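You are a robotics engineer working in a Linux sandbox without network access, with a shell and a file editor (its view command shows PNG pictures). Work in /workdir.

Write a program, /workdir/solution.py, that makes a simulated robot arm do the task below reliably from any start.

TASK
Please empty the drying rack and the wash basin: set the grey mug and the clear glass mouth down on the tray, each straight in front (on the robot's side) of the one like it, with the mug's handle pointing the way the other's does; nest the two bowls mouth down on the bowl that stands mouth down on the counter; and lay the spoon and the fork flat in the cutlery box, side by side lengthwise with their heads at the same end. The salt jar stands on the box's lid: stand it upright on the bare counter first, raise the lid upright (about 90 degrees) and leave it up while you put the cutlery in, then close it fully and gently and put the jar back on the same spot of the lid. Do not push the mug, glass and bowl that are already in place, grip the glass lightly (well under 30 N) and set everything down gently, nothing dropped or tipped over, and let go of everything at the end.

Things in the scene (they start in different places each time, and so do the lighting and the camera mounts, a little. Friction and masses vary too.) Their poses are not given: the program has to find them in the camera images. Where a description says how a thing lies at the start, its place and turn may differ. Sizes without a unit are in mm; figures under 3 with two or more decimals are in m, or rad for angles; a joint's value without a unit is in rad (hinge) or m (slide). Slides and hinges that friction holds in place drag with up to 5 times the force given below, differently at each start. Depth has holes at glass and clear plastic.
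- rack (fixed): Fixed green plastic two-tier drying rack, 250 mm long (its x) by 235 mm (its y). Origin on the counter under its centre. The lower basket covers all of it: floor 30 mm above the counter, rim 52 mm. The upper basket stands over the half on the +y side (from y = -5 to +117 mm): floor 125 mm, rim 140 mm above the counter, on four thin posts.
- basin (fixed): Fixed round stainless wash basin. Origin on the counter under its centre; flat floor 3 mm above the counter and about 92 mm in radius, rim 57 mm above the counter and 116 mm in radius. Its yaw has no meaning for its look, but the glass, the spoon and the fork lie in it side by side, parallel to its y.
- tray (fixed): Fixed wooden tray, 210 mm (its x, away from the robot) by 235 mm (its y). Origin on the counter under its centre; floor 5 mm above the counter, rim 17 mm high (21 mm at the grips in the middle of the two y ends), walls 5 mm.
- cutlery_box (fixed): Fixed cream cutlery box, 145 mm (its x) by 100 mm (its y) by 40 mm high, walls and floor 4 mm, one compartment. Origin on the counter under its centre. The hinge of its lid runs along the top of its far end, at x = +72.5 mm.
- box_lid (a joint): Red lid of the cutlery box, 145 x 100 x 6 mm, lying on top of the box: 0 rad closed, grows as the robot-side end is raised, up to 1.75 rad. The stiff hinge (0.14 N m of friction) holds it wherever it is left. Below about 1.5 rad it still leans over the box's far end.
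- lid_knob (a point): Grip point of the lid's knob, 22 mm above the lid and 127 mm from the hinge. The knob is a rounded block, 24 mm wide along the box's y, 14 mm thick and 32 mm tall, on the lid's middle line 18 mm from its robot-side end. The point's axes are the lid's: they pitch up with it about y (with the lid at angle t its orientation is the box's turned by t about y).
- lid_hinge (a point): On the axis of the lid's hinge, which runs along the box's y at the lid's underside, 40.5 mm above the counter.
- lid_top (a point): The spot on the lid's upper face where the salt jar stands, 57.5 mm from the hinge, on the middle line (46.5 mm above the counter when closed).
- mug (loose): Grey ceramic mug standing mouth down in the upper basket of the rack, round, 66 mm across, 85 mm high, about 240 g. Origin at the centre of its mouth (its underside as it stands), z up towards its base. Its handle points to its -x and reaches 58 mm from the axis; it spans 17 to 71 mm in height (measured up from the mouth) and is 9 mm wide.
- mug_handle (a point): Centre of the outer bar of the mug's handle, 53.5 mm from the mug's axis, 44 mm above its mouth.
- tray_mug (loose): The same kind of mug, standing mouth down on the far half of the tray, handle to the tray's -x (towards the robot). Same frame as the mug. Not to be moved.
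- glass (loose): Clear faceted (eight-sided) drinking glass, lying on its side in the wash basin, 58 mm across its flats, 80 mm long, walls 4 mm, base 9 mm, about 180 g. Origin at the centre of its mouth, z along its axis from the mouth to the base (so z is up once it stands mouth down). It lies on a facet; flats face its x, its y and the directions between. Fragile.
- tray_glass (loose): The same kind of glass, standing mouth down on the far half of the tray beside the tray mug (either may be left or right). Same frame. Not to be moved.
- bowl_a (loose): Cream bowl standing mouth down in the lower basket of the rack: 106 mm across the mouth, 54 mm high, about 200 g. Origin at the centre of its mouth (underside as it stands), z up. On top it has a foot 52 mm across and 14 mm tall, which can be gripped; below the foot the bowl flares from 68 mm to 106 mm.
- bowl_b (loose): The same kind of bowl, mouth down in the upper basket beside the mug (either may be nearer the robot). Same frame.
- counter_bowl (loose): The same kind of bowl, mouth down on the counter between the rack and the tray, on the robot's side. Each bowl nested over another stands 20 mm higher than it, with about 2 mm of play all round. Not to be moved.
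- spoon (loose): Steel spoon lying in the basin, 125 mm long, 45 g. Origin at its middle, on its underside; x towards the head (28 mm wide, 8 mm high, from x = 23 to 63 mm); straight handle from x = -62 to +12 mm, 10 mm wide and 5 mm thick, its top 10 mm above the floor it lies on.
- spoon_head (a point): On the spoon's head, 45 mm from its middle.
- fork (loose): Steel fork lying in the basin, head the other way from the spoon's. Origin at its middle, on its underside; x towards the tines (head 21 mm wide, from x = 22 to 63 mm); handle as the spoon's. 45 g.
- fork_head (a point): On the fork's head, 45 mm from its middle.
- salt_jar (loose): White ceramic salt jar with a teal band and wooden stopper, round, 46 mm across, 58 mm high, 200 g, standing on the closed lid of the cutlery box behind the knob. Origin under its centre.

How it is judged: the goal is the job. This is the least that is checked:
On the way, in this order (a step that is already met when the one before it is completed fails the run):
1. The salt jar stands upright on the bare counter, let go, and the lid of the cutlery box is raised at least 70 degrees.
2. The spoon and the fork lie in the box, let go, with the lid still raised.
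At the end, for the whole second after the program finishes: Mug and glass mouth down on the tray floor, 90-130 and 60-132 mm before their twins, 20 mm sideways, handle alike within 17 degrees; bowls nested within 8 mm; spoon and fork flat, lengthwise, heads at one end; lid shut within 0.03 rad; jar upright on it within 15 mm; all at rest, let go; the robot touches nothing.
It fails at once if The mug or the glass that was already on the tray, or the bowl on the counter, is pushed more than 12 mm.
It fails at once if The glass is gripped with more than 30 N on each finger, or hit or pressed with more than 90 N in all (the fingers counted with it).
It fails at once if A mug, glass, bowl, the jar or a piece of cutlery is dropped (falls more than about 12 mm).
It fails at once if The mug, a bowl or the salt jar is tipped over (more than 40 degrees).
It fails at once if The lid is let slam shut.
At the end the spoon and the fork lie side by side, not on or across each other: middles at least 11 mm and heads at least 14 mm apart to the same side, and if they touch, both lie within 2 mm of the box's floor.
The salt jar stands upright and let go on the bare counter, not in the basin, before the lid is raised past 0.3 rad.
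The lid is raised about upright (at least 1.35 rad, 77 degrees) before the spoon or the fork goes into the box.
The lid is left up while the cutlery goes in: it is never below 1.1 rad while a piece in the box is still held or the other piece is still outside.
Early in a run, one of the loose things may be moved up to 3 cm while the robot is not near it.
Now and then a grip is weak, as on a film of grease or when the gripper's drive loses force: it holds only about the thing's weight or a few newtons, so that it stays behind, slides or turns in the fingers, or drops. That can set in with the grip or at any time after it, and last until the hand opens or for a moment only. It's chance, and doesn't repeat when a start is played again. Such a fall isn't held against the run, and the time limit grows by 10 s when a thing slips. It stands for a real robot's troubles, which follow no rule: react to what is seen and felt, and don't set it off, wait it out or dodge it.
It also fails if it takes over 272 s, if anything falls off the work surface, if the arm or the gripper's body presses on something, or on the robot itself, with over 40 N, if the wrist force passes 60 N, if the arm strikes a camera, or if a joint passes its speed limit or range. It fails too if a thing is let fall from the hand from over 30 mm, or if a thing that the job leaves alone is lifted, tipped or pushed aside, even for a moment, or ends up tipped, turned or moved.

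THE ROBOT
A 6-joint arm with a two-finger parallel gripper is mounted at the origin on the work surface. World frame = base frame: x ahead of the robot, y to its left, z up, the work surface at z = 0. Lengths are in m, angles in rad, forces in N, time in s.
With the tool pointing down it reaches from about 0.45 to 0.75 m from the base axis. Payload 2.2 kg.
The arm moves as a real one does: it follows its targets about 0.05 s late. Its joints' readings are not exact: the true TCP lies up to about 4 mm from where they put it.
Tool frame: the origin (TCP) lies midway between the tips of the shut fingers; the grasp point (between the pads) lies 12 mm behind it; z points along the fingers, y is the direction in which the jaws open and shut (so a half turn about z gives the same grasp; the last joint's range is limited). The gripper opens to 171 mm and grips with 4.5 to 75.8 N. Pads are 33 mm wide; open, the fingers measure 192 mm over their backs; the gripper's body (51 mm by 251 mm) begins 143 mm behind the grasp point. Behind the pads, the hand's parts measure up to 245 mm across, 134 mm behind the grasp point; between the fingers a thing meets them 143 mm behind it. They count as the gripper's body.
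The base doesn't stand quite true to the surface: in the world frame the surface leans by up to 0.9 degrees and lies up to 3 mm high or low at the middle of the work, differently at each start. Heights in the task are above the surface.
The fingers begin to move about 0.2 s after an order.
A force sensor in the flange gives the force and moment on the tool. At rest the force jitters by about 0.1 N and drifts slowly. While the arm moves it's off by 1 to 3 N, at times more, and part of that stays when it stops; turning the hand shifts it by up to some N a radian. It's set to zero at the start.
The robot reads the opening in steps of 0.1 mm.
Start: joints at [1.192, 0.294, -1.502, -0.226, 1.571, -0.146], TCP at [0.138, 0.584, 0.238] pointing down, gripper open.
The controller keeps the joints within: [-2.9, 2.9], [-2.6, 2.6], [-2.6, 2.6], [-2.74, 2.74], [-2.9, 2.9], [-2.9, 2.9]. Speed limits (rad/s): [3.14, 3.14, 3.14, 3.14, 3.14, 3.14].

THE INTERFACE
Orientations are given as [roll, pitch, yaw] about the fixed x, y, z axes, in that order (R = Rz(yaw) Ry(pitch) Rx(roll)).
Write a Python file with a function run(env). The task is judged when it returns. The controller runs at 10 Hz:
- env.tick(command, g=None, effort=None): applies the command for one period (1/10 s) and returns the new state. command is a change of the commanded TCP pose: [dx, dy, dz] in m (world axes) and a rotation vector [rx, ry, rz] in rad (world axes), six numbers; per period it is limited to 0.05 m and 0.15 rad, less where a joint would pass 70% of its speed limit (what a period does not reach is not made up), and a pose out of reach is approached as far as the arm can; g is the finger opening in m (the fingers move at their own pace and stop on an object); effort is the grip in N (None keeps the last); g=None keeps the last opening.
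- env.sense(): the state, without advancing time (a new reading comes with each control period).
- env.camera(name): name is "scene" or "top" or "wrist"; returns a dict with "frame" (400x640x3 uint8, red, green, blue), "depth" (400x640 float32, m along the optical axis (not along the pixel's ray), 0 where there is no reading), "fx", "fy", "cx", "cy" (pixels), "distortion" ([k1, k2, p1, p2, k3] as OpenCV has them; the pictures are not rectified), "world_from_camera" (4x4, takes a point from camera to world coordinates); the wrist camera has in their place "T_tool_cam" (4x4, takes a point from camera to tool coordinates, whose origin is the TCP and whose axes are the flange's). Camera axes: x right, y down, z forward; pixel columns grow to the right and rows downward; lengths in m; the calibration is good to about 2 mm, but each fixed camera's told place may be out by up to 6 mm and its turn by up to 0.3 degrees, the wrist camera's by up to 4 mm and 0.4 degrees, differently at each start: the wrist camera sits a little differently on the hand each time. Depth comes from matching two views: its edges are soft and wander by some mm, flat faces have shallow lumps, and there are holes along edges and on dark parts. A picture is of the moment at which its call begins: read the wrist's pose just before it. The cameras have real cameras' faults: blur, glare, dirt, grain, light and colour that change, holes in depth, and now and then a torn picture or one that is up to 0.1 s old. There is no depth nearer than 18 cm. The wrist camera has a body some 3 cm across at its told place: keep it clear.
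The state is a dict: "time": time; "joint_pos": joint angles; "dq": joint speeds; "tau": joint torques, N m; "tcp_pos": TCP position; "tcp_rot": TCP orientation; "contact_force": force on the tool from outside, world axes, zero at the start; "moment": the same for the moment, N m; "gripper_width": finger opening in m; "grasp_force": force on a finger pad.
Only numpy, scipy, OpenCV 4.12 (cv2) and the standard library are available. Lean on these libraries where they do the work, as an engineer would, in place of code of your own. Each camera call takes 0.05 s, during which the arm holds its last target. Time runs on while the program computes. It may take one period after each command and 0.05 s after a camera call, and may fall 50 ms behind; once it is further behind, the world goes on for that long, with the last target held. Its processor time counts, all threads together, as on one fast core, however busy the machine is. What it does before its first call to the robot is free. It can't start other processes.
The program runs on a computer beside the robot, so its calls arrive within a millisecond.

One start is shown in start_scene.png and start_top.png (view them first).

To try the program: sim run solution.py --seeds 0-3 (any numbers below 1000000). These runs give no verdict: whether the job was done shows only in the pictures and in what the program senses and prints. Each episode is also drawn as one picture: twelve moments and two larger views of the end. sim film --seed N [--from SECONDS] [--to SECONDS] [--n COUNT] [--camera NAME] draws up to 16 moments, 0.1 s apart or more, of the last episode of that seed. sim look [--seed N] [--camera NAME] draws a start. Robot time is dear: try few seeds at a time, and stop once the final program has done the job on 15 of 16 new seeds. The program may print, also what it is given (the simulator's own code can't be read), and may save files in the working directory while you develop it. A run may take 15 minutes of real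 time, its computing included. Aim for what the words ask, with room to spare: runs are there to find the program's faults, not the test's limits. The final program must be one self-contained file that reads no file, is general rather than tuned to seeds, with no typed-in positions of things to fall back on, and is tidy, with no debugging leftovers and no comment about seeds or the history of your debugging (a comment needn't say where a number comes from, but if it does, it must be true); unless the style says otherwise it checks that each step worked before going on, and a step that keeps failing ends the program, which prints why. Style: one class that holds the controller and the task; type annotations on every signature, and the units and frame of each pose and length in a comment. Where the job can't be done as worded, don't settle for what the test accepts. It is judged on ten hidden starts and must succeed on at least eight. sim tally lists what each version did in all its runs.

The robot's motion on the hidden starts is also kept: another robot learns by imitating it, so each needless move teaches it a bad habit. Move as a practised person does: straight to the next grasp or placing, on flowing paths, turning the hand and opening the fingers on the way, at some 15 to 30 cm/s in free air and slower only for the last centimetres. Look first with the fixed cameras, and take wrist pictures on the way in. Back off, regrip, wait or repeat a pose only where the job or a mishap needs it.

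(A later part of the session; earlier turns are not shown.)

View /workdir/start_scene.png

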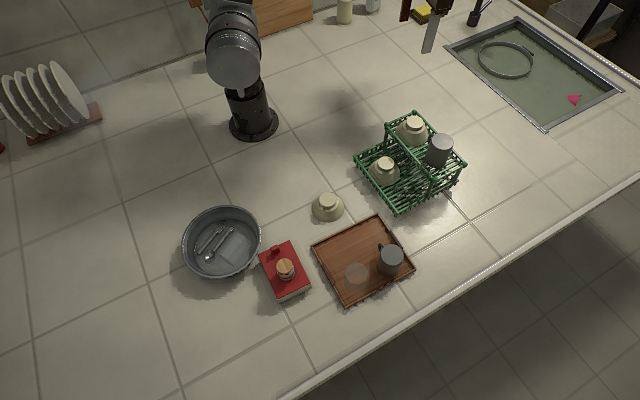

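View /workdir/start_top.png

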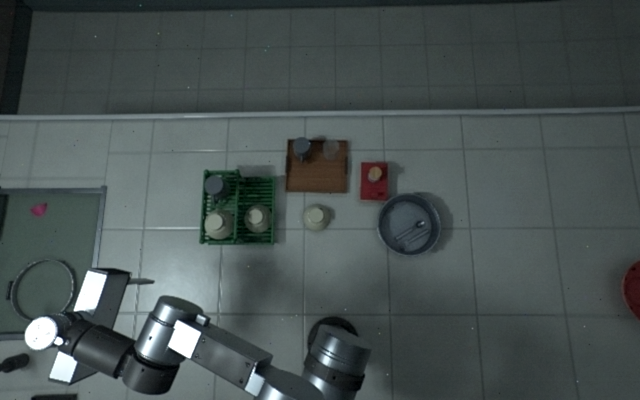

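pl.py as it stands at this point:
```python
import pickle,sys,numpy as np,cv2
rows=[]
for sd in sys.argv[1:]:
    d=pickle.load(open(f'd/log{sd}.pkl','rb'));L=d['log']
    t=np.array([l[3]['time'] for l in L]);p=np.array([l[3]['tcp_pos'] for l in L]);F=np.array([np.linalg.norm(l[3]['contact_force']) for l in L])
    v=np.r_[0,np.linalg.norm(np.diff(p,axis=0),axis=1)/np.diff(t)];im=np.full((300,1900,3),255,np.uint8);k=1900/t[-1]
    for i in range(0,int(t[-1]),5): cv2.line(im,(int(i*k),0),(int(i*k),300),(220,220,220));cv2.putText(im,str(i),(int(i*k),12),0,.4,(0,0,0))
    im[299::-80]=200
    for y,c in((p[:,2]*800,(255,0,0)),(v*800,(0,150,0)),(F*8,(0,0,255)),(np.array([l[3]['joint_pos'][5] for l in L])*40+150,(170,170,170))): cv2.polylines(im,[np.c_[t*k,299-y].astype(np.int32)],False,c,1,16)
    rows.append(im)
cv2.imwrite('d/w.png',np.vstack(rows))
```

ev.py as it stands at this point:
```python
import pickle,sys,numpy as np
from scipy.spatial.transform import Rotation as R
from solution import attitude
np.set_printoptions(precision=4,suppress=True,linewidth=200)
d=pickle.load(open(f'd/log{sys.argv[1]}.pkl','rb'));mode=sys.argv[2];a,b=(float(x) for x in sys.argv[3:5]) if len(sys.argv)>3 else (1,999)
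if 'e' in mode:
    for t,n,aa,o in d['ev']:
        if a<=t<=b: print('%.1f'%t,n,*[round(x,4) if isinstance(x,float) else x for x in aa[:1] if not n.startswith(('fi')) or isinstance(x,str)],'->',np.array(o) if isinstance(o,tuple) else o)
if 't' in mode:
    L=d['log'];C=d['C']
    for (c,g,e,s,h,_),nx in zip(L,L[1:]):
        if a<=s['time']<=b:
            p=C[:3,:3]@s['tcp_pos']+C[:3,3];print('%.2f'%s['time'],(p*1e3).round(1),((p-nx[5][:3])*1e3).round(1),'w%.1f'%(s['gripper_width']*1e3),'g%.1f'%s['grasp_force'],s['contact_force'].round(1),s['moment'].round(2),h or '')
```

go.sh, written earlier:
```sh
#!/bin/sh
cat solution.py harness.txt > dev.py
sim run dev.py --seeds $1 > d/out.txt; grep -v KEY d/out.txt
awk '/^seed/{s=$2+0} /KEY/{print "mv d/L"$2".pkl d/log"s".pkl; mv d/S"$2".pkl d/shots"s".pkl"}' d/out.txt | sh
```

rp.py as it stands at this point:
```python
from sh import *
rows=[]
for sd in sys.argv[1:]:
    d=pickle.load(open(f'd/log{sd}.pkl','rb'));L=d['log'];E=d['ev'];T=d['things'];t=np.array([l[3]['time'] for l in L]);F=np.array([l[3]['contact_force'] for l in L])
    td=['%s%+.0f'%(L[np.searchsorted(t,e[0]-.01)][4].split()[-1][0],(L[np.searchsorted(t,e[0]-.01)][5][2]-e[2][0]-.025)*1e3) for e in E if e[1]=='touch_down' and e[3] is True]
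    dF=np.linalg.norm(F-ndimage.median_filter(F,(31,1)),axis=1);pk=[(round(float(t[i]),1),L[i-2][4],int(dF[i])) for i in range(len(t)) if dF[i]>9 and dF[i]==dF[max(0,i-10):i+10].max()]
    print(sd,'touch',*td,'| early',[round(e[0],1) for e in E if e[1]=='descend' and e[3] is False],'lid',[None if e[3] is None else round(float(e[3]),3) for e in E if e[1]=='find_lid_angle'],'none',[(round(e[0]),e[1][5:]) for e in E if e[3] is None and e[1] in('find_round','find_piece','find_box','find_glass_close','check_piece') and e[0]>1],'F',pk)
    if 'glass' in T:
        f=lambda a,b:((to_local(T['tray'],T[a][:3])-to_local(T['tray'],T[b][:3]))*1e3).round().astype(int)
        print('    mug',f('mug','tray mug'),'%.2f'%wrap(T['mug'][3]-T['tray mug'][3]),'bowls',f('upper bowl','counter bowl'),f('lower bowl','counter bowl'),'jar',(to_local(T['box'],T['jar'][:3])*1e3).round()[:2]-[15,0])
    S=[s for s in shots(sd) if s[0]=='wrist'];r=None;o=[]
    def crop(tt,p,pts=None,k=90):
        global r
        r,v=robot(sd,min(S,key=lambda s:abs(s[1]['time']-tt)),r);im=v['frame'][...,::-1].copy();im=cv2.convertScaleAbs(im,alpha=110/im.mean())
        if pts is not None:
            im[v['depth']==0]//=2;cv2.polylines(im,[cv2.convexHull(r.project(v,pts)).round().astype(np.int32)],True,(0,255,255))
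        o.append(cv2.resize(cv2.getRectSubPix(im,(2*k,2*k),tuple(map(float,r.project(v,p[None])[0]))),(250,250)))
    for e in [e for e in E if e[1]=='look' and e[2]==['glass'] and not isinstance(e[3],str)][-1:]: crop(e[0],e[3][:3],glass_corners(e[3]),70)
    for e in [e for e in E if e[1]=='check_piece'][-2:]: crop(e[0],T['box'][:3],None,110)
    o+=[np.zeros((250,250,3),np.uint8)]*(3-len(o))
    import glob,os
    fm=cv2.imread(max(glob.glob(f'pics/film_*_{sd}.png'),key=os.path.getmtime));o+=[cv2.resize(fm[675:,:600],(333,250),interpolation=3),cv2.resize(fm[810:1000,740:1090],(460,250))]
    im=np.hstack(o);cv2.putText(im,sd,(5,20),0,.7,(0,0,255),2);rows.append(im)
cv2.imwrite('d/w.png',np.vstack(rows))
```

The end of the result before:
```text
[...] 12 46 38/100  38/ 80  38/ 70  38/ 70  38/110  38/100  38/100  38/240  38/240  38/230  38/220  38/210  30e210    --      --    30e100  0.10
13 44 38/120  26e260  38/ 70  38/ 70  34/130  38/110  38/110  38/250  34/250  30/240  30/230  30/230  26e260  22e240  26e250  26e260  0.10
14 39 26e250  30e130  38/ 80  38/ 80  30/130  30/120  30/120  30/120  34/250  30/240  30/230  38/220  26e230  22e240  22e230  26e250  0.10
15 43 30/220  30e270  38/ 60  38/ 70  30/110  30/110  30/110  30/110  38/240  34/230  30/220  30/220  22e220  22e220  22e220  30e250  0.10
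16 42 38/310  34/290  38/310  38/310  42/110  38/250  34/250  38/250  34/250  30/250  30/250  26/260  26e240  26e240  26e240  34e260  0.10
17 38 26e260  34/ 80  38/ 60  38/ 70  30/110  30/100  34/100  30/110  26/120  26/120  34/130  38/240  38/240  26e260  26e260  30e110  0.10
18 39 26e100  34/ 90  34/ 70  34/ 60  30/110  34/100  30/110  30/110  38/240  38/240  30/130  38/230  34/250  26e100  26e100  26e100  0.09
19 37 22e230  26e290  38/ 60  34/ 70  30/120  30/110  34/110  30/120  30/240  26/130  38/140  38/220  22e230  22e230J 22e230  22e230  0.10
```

```bash
cd /workdir; sed -i "s/-e\[2\]\[0\]-.025)/-e[2][0]-.022)/; s/ and e\[3\] is True\]/ and L[np.searchsorted(t,e[0]-.01)][4] not in (None,'piece')]/" rp.py
./go.sh 0,19,22,25 | grep -v drawn; cp harness.txt h.bak; sed -i 's/^    try: r.work()/    pg=r.plan_glass; cnt=[]\n    r.plan_glass=lambda s:(cnt.append(1),pg(s) if len(cnt)>1 else None)[1]\n    try: r.work()/' harness.txt; ./go.sh 17; cp h.bak harness.txt; python3 rp.py 0 19 22 25 17; cp d/w.png d/w2.png; python3 pl.py 0 19 22 17
```

View /workdir/d/w2.png

View /workdir/d/w.png

```text
seed 0: ran (79.91 s, 0.21 s of it while the program computed)
  peaks (forces smoothed over 0.04 s; joint_speed as a share of its limit): {'wrist_N': 18.58, 'joint_speed': 0.56}
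  printed:
    Done after 78.6 s.
seed 19: ran (91.32 s, 0.32 s of it while the program computed)
  peaks (forces smoothed over 0.04 s; joint_speed as a share of its limit): {'wrist_N': 25.79, 'joint_speed': 0.59}
  printed:
    7.6 s, take the jar off: the jar slides in the fingers
    12.8 s, take the jar off: the jar slides in the fingers
    Done after 89.9 s.
seed 22: ran (79.87 s, 0.27 s of it while the program computed)
  peaks (forces smoothed over 0.04 s; joint_speed as a share of its limit): {'wrist_N': 17.81, 'joint_speed': 0.59}
  printed:
    Done after 78.5 s.
seed 25: ran (87.83 s, 0.28 s of it while the program computed)
  peaks (forces smoothed over 0.04 s; joint_speed as a share of its limit): {'wrist_N': 18.48, 'joint_speed': 0.4}
  printed:
    76.5 s, nest the lower bowl: the lower bowl slipped out of the fingers
    Done after 86.4 s.
4 run
seed 17: ran (25.27 s, 0.38 s of it while the program computed)
  peaks (forces smoothed over 0.04 s; joint_speed as a share of its limit): {'wrist_N': 5.57, 'joint_speed': 0.54}
  printed:
    13.8 s, move the glass: the lying glass slipped out of the fingers
    17.2 s, move the glass: the glass lies the other way round
    23.5 s, move the glass: there is no clear path
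    23.9 s, move the glass: the arm cannot turn the glass over from where it lies
    Stopped: could not move the glass.
seed 17 drawn, picture: /workdir/pics/film_45_17.png
1 run
0 touch j+1 g-1 j+2 m-1 b+0 b+0 | early [] lid [1.572, -0.002] none [(57, 'round'), (66, 'round'), (74, 'round')] F [(21.2, None, 11), (22.6, 'knob', 11), (42.3, 'knob', 14), (44.6, 'knob', 9)]
    mug [-108    0    0] -0.01 bowls [ 0  1 20] [ 0  1 40] jar [ 2. -1.]
19 touch j-0 g-6 j+0 m-1 b-1 b-1 | early [7.2, 12.4] lid [1.592, -0.005] none [(70, 'round')] F [(7.2, 'jar', 12), (12.4, 'jar', 9), (32.7, 'knob', 10), (33.9, 'knob', 10), (55.2, 'knob', 12), (57.1, 'knob', 18)]
    mug [-108    0   -1] -0.03 bowls [-2  1 20] [-3  2 39] jar [ 0. -0.]
22 touch j-0 g+0 j+0 m-1 b-1 b-1 | early [] lid [1.571, -0.003] none [(58, 'round')] F [(21.5, None, 14), (22.9, 'knob', 12), (43.9, 'knob', 14)]
    mug [-108    0   -1] 0.01 bowls [-1  1 20] [-2  1 39] jar [ 0. -1.]
25 touch j-1 g-2 j+0 m-2 b-1 b-1 | early [] lid [1.527, -0.003] none [(69, 'round')] F [(21.7, None, 17), (45.4, 'knob', 16), (48.2, 'knob', 9)]
    mug [-109   -1   -1] -0.01 bowls [-1  1 19] [-2  2 39] jar [-1.  0.]
17 touch j-0 | early [] lid [] none [] F []
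```

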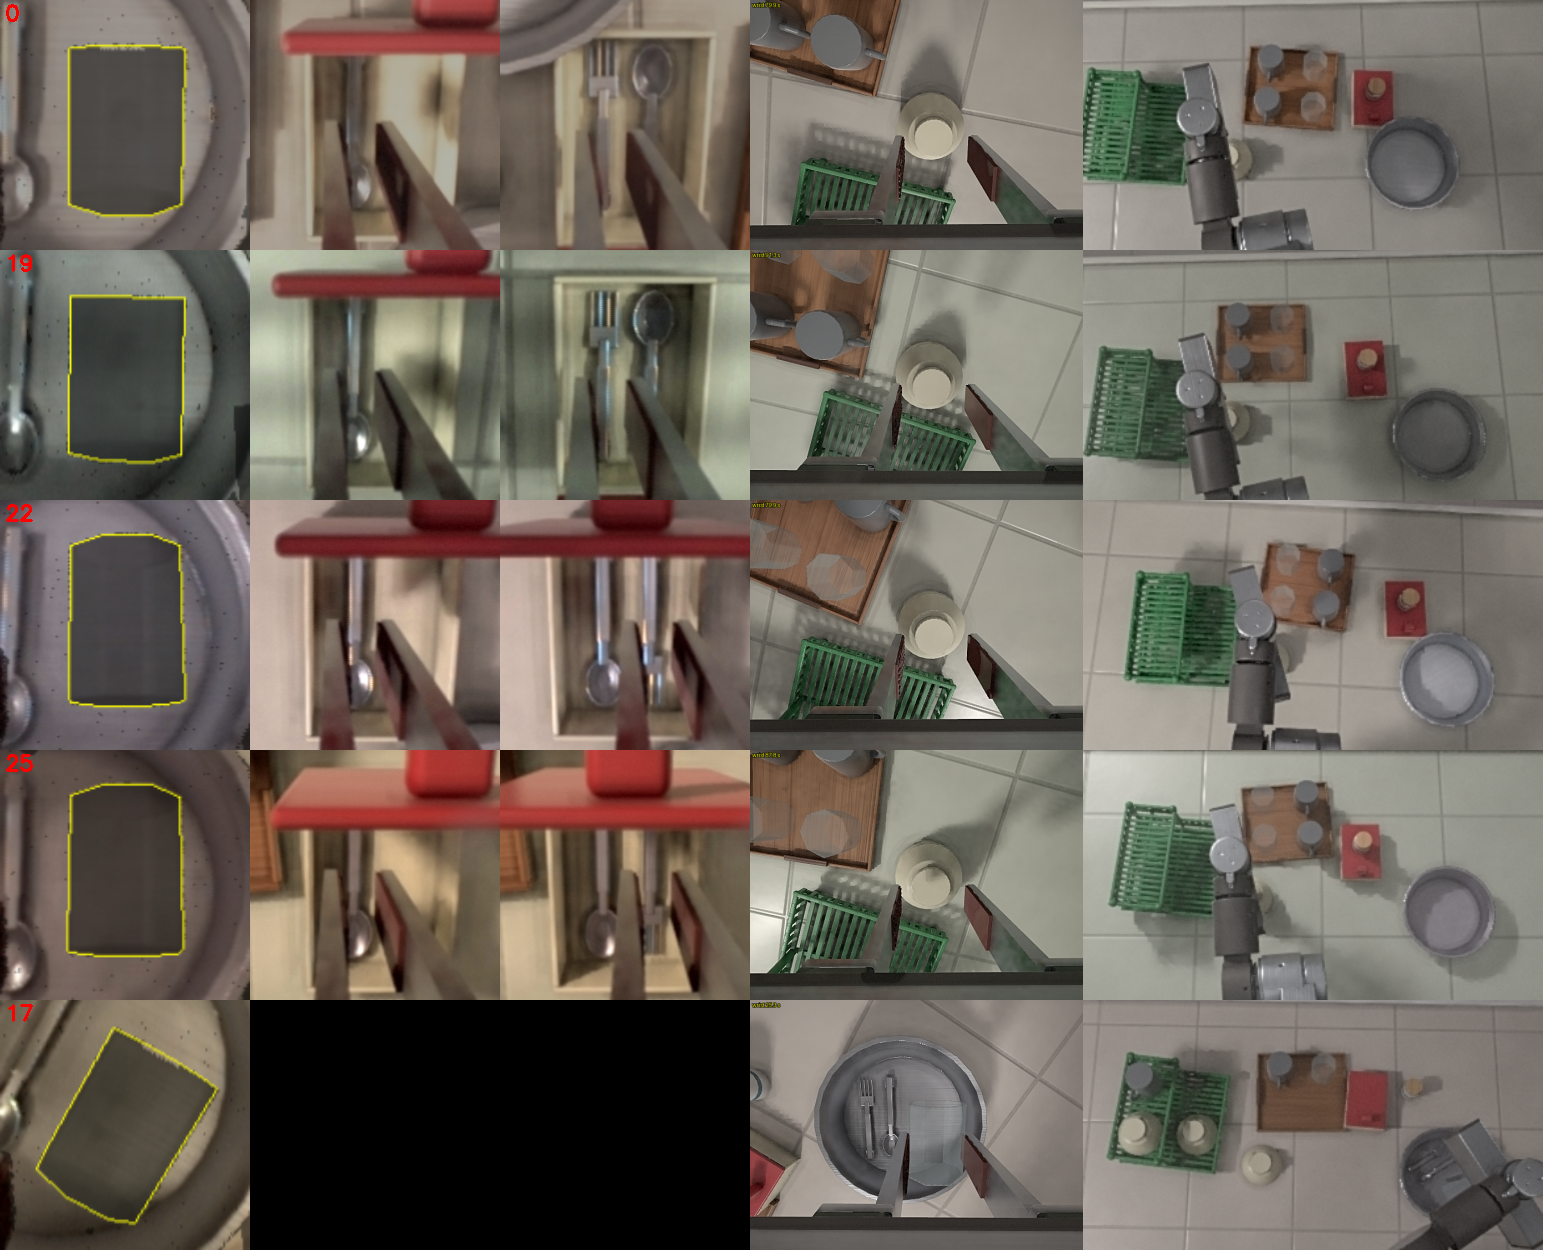

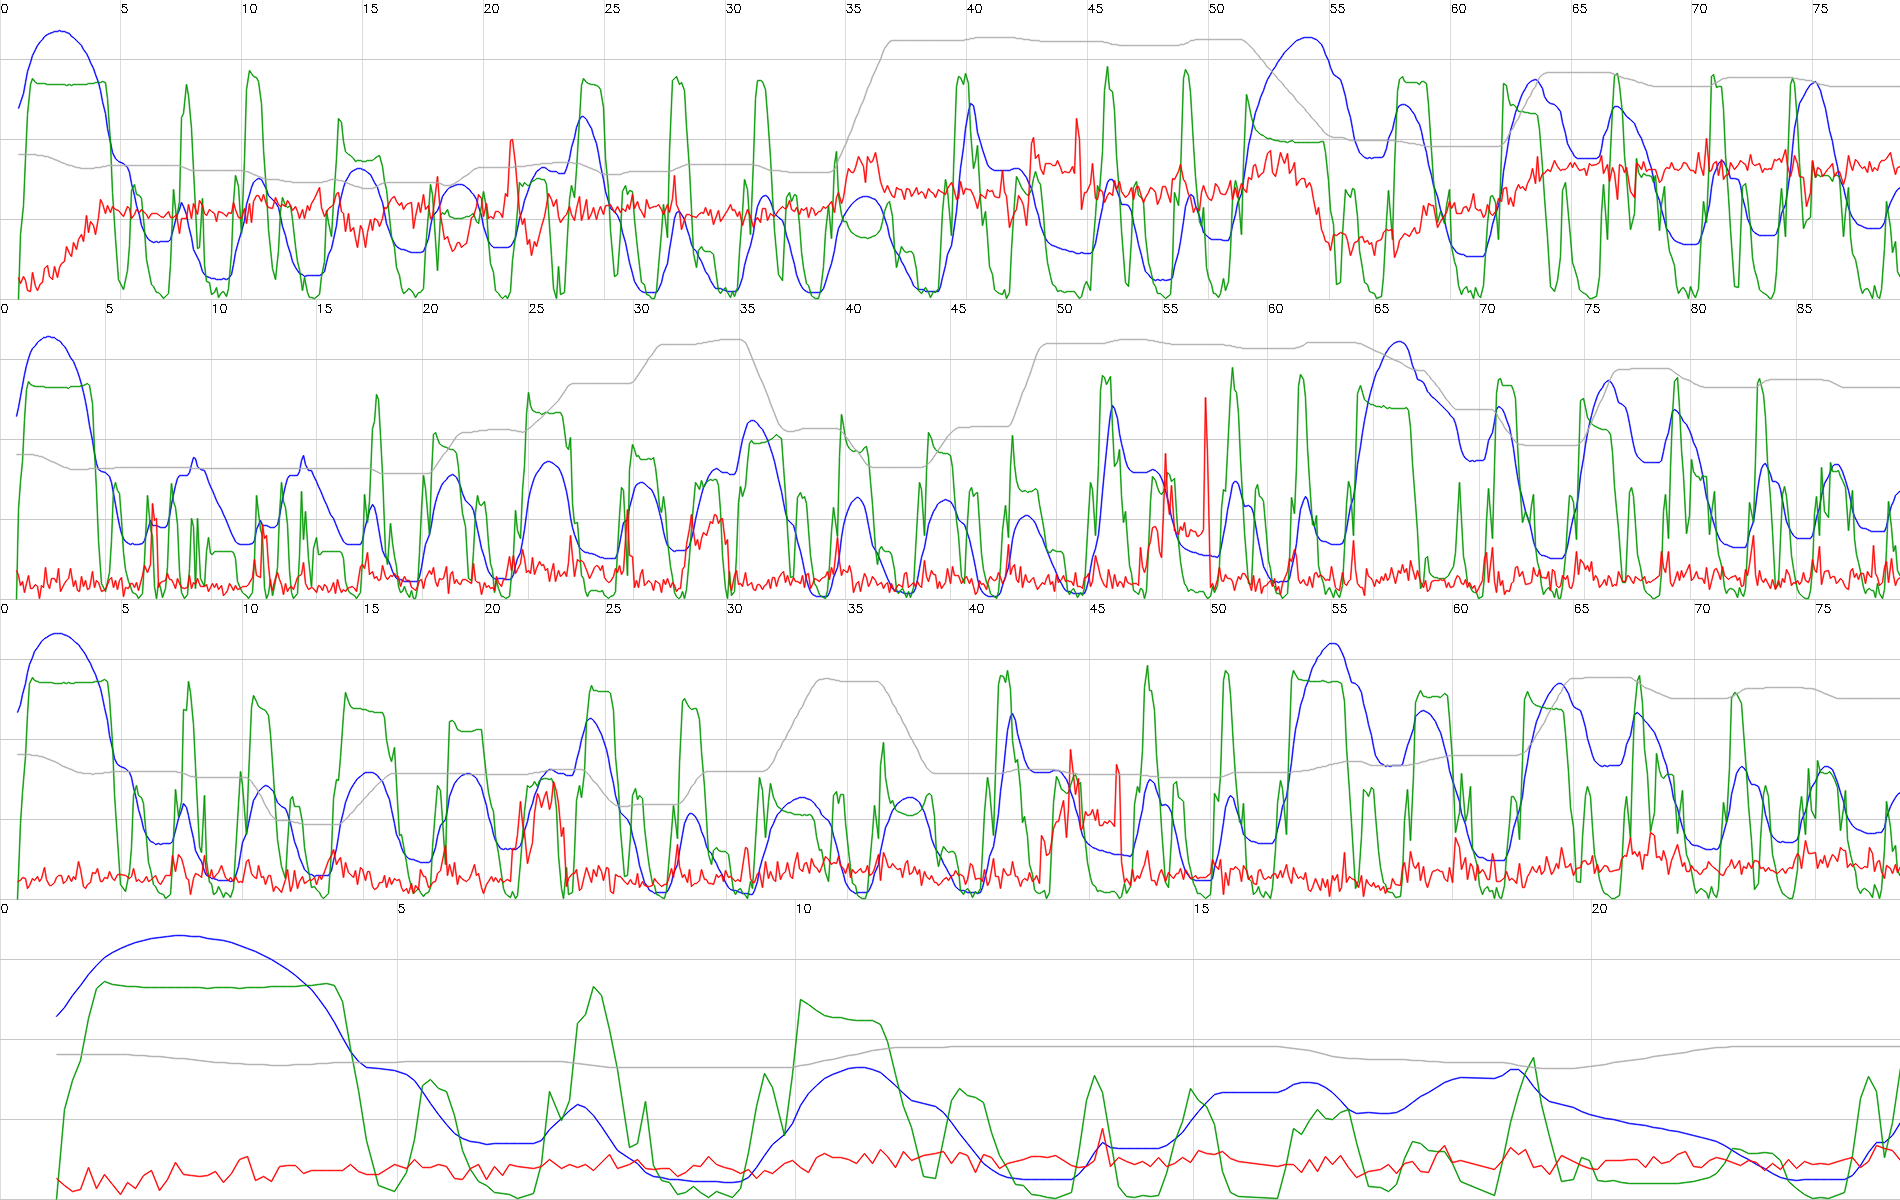

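```bash
cd /workdir; python3 ev.py 17 e 9.7 24 | grep -v -e travel -e fit_; python3 ev.py 17 t 13.2 14; python3 ev.py 19 t 6.4 7.3; python3 ev.py 25 t 75.3 76.6;python3 ev.py 25 e 76.5 81; python3 ev.py 19 e 66 70 ; python3 ev.py 0 e 56.5 58; python3 ev.py 0 e 73 76
```

```text
9.7 find_round jar -> [ 0.6126 -0.2725  0.0587  0.    ]
9.7 move_jar -> None
11.5 find_glass_close -> [ 0.3543 -0.3676  0.0327  2.1079]
11.6 find_glass_close -> [ 0.3544 -0.3676  0.0326  2.1018]
11.6 look glass -> [ 0.3543 -0.3676  0.0327  2.1048]
12.8 descend [ 0.3498 -0.3599  0.0277  0.      0.     -1.0367] -> True
13.3 grip lying glass -> None
13.3 find_standing_glass -> [ 0.658  -0.0401  0.085   0.    ]
13.8 move_glass -> EXC the lying glass slipped out of the fingers
14.5 let_go 0.069 -> None
15.6 recover -> None
15.8 find_lying_glass -> [ 0.351  -0.3701  0.032   5.661 ]
15.8 plan_glass [ 0.5493 -0.0429  0.0056] -> [0.5236 0.     0.     1.9199]
17.1 find_glass_close -> [ 0.3531 -0.3673  0.0329  5.2495]
17.2 find_glass_close -> [ 0.3532 -0.3671  0.0329  5.2538]
17.2 look glass -> [ 0.3532 -0.3672  0.0329  5.2517]
17.2 move_glass -> EXC the glass lies the other way round
17.4 let_go 0.108 -> None
18.4 recover -> None
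18.6 find_lying_glass -> [ 0.352  -0.3728  0.032   2.623 ]
18.6 plan_glass [ 0.5493 -0.0429  0.0056] -> None
19.5 find_glass_close -> [ 0.3537 -0.3673  0.0326  2.1098]
19.6 find_glass_close -> [ 0.3536 -0.3673  0.0326  2.1032]
19.6 look glass -> [ 0.3536 -0.3673  0.0326  2.1065]
22.5 descend [ 0.349  -0.3596  0.0276  0.      0.     -1.035 ] -> True
23.0 grip lying glass -> None
23.0 find_standing_glass -> [ 0.6578 -0.0402  0.085   0.    ]
23.5 move_glass -> EXC there is no clear path
23.9 recover -> None
23.9 move_glass -> EXC the arm cannot turn the glass over from where it lies
13.26 [ 350.4 -360.2   28.3] [ 0.6 -0.4  0.6] w58.0 g14.0 [ 2.9 -4.3  1.4] [0.13 0.17 0.19] 
13.46 [ 349.4 -359.    28.6] [-0.4  0.8 -2.7] w58.0 g3.7 [ 2.  -3.7  0.4] [0.07 0.24 0.18] lying glass
13.56 [ 348.5 -357.7   34. ] [-1.3  2.1 -6.5] w58.0 g3.7 [ 1.9 -3.1 -1.6] [0.13 0.19 0.16] lying glass
13.66 [ 348.9 -358.3   46.3] [-0.9  1.5 -7.5] w54.0 g0.0 [ 2.  -3.5  0.1] [0.08 0.22 0.17] lying glass
13.76 [ 349.7 -359.3   61.7] [-0.   0.6 -6. ] w28.5 g0.0 [ 2.5 -4.1 -0.3] [0.06 0.11 0.16] lying glass
13.86 [ 352.8 -362.8   74.2] [ 3.1 -2.9  6.5] w5.8 g0.0 [ 4.5 -5.1  5.6] [-0.03 -0.18  0.16] 
13.96 [ 349.8 -359.5   68.3] [0.  0.4 0.6] w0.6 g0.0 [ 2.4 -3.  -1.3] [0.22 0.18 0.17] 
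6.46 [ 553.8 -179.7   72.2] [ 0.8 -0.2  0.7] w45.7 g20.0 [ 0.7 -0.4  1.9] [0.08 0.13 0.01] 
6.56 [ 553.8 -179.7   72.2] [ 0.8 -0.2  0.7] w45.7 g20.0 [ 0.8 -0.3  0.7] [0.02 0.04 0.  ] 
6.76 [ 552.4 -179.2   72.3] [-0.6  0.2 -2.8] w45.8 g11.2 [ 1.4 -1.3 -2.2] [-0.12  0.05  0.01] jar
6.86 [ 550.8 -178.3   76.8] [-2.2  1.2 -6.9] w45.4 g10.6 [-0.3  0.5 -4.1] [-0.05  0.16  0.08] jar
6.96 [ 552.4 -178.8   89.6] [-0.6  0.6 -6.9] w45.2 g11.1 [ 1.8 -1.3 -2.5] [-0.02  0.05  0.02] jar
7.11 [ 556.9 -181.2  101.8] [ 3.9 -1.7  7.2] w41.9 g11.1 [ 0.9 -1.9  3.8] [-0.26 -0.12  0.01] jar
7.21 [ 553.8 -179.8   94.8] [ 0.8 -0.3  2. ] w42.4 g14.2 [-2.   0.2 11.8] [-0.05  0.65  0.01] jar
75.34 [547.8 260.7  88.5] [ 0.2 -0.4  2. ] w72.1 g0.0 [1.5 0.8 1.1] [-0.06  0.04 -0.02] 
75.44 [547.9 260.9  84.8] [ 0.4 -0.3  1.6] w72.1 g0.0 [0.1 1.2 0.6] [-0.05  0.01 -0.01] 
75.54 [548.  260.9  82.5] [ 0.5 -0.2  1.3] w72.1 g0.0 [0.6 0.9 0.8] [-0.06  0.01 -0.01] 
75.64 [547.8 260.9  81.4] [ 0.3 -0.3  0.2] w72.1 g0.0 [0.8 0.7 0.1] [-0.05  0.04 -0.01] 
75.74 [548.3 261.1  81.9] [ 0.7 -0.1  0.8] w72.1 g0.0 [0.5 0.9 1.7] [-0.03 -0.01 -0.01] 
75.84 [547.9 260.9  81.5] [ 0.4 -0.2  0.3] w64.1 g0.0 [0.4 1.2 0.4] [-0.05  0.02 -0.02] 
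75.94 [548.2 261.   81.8] [ 0.6 -0.1  0.6] w52.1 g0.9 [-1.9  0.3  2.1] [-0.17  0.46  0.  ] 
76.04 [548.2 261.   81.8] [ 0.6 -0.1  0.6] w51.5 g20.0 [-0.7  0.4  1.1] [-0.06  0.07  0.  ] 
76.14 [548.2 261.   81.8] [ 0.6 -0.1  0.6] w51.5 g20.0 [-0.3  0.5  1.4] [-0.06  0.04 -0.  ] 
76.24 [547.2 260.6  81.8] [-0.3 -0.5 -2.2] w51.5 g20.0 [ 0.1  0.6 -1.2] [-0.03 -0.08 -0.  ] lower bowl
76.34 [545.2 260.1  84.6] [-2.4 -1.  -6.2] w51.3 g20.0 [-0.9  1.4 -2.9] [-0.11  0.13 -0.01] lower bowl
76.44 [547.  260.6  95.6] [-0.5 -0.5 -5.7] w42.8 g0.0 [-0.5  1.4 -2.3] [-0.05  0.02 -0.01] lower bowl
76.54 [548.7 261.2 109.5] [ 1.1  0.1 -3.7] w17.3 g0.0 [-0.6  0.8  0. ] [-0.05 -0.01 -0.02] lower bowl
76.5 nest_bowl lower bowl -> EXC the lower bowl slipped out of the fingers
77.1 let_go 0.072 -> None
78.5 recover -> None
78.5 find_round lower bowl -> [0.5458 0.2597 0.0928 0.    ]
79.5 travel [ 0.5458  0.2597  0.1528 -0.      0.     -1.3367] -> None
79.5 find_round lower bowl -> [0.5455 0.2605 0.0927 0.    ]
79.6 find_round lower bowl -> [0.5452 0.2605 0.0927 0.    ]
79.6 look lower bowl -> [0.5453 0.2605 0.0927 0.    ]
81.0 descend [ 0.5453  0.2605  0.0812  0.      0.     -1.3367] -> True
67.1 travel [ 0.5055  0.4146  0.2722 -0.      0.      4.8581] -> None
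67.1 find_round mug -> [0.5135 0.412  0.2125 2.6923]
67.2 find_round mug -> [0.5136 0.4123 0.2126 2.6982]
67.2 look mug -> [0.5135 0.4121 0.2126 2.6952]
69.5 descend [0.5135 0.4121 0.1706 0.     0.     5.8368] -> True
70.0 grip mug -> None
57.0 grip mug -> None
57.0 find_round upper bowl -> [0.5686 0.435  0.1731 0.    ]
57.0 find_round upper bowl -> None
57.5 feel_slide -> 0.0009348658919334438
73.3 grip lower bowl -> None
73.7 feel_slide -> 0.0007320958897471426
74.5 find_round upper bowl -> None
74.6 find_round upper bowl -> [0.4339 0.1687 0.0673 0.    ]
74.8 find_round upper bowl -> [0.4342 0.1687 0.0671 0.    ]
```

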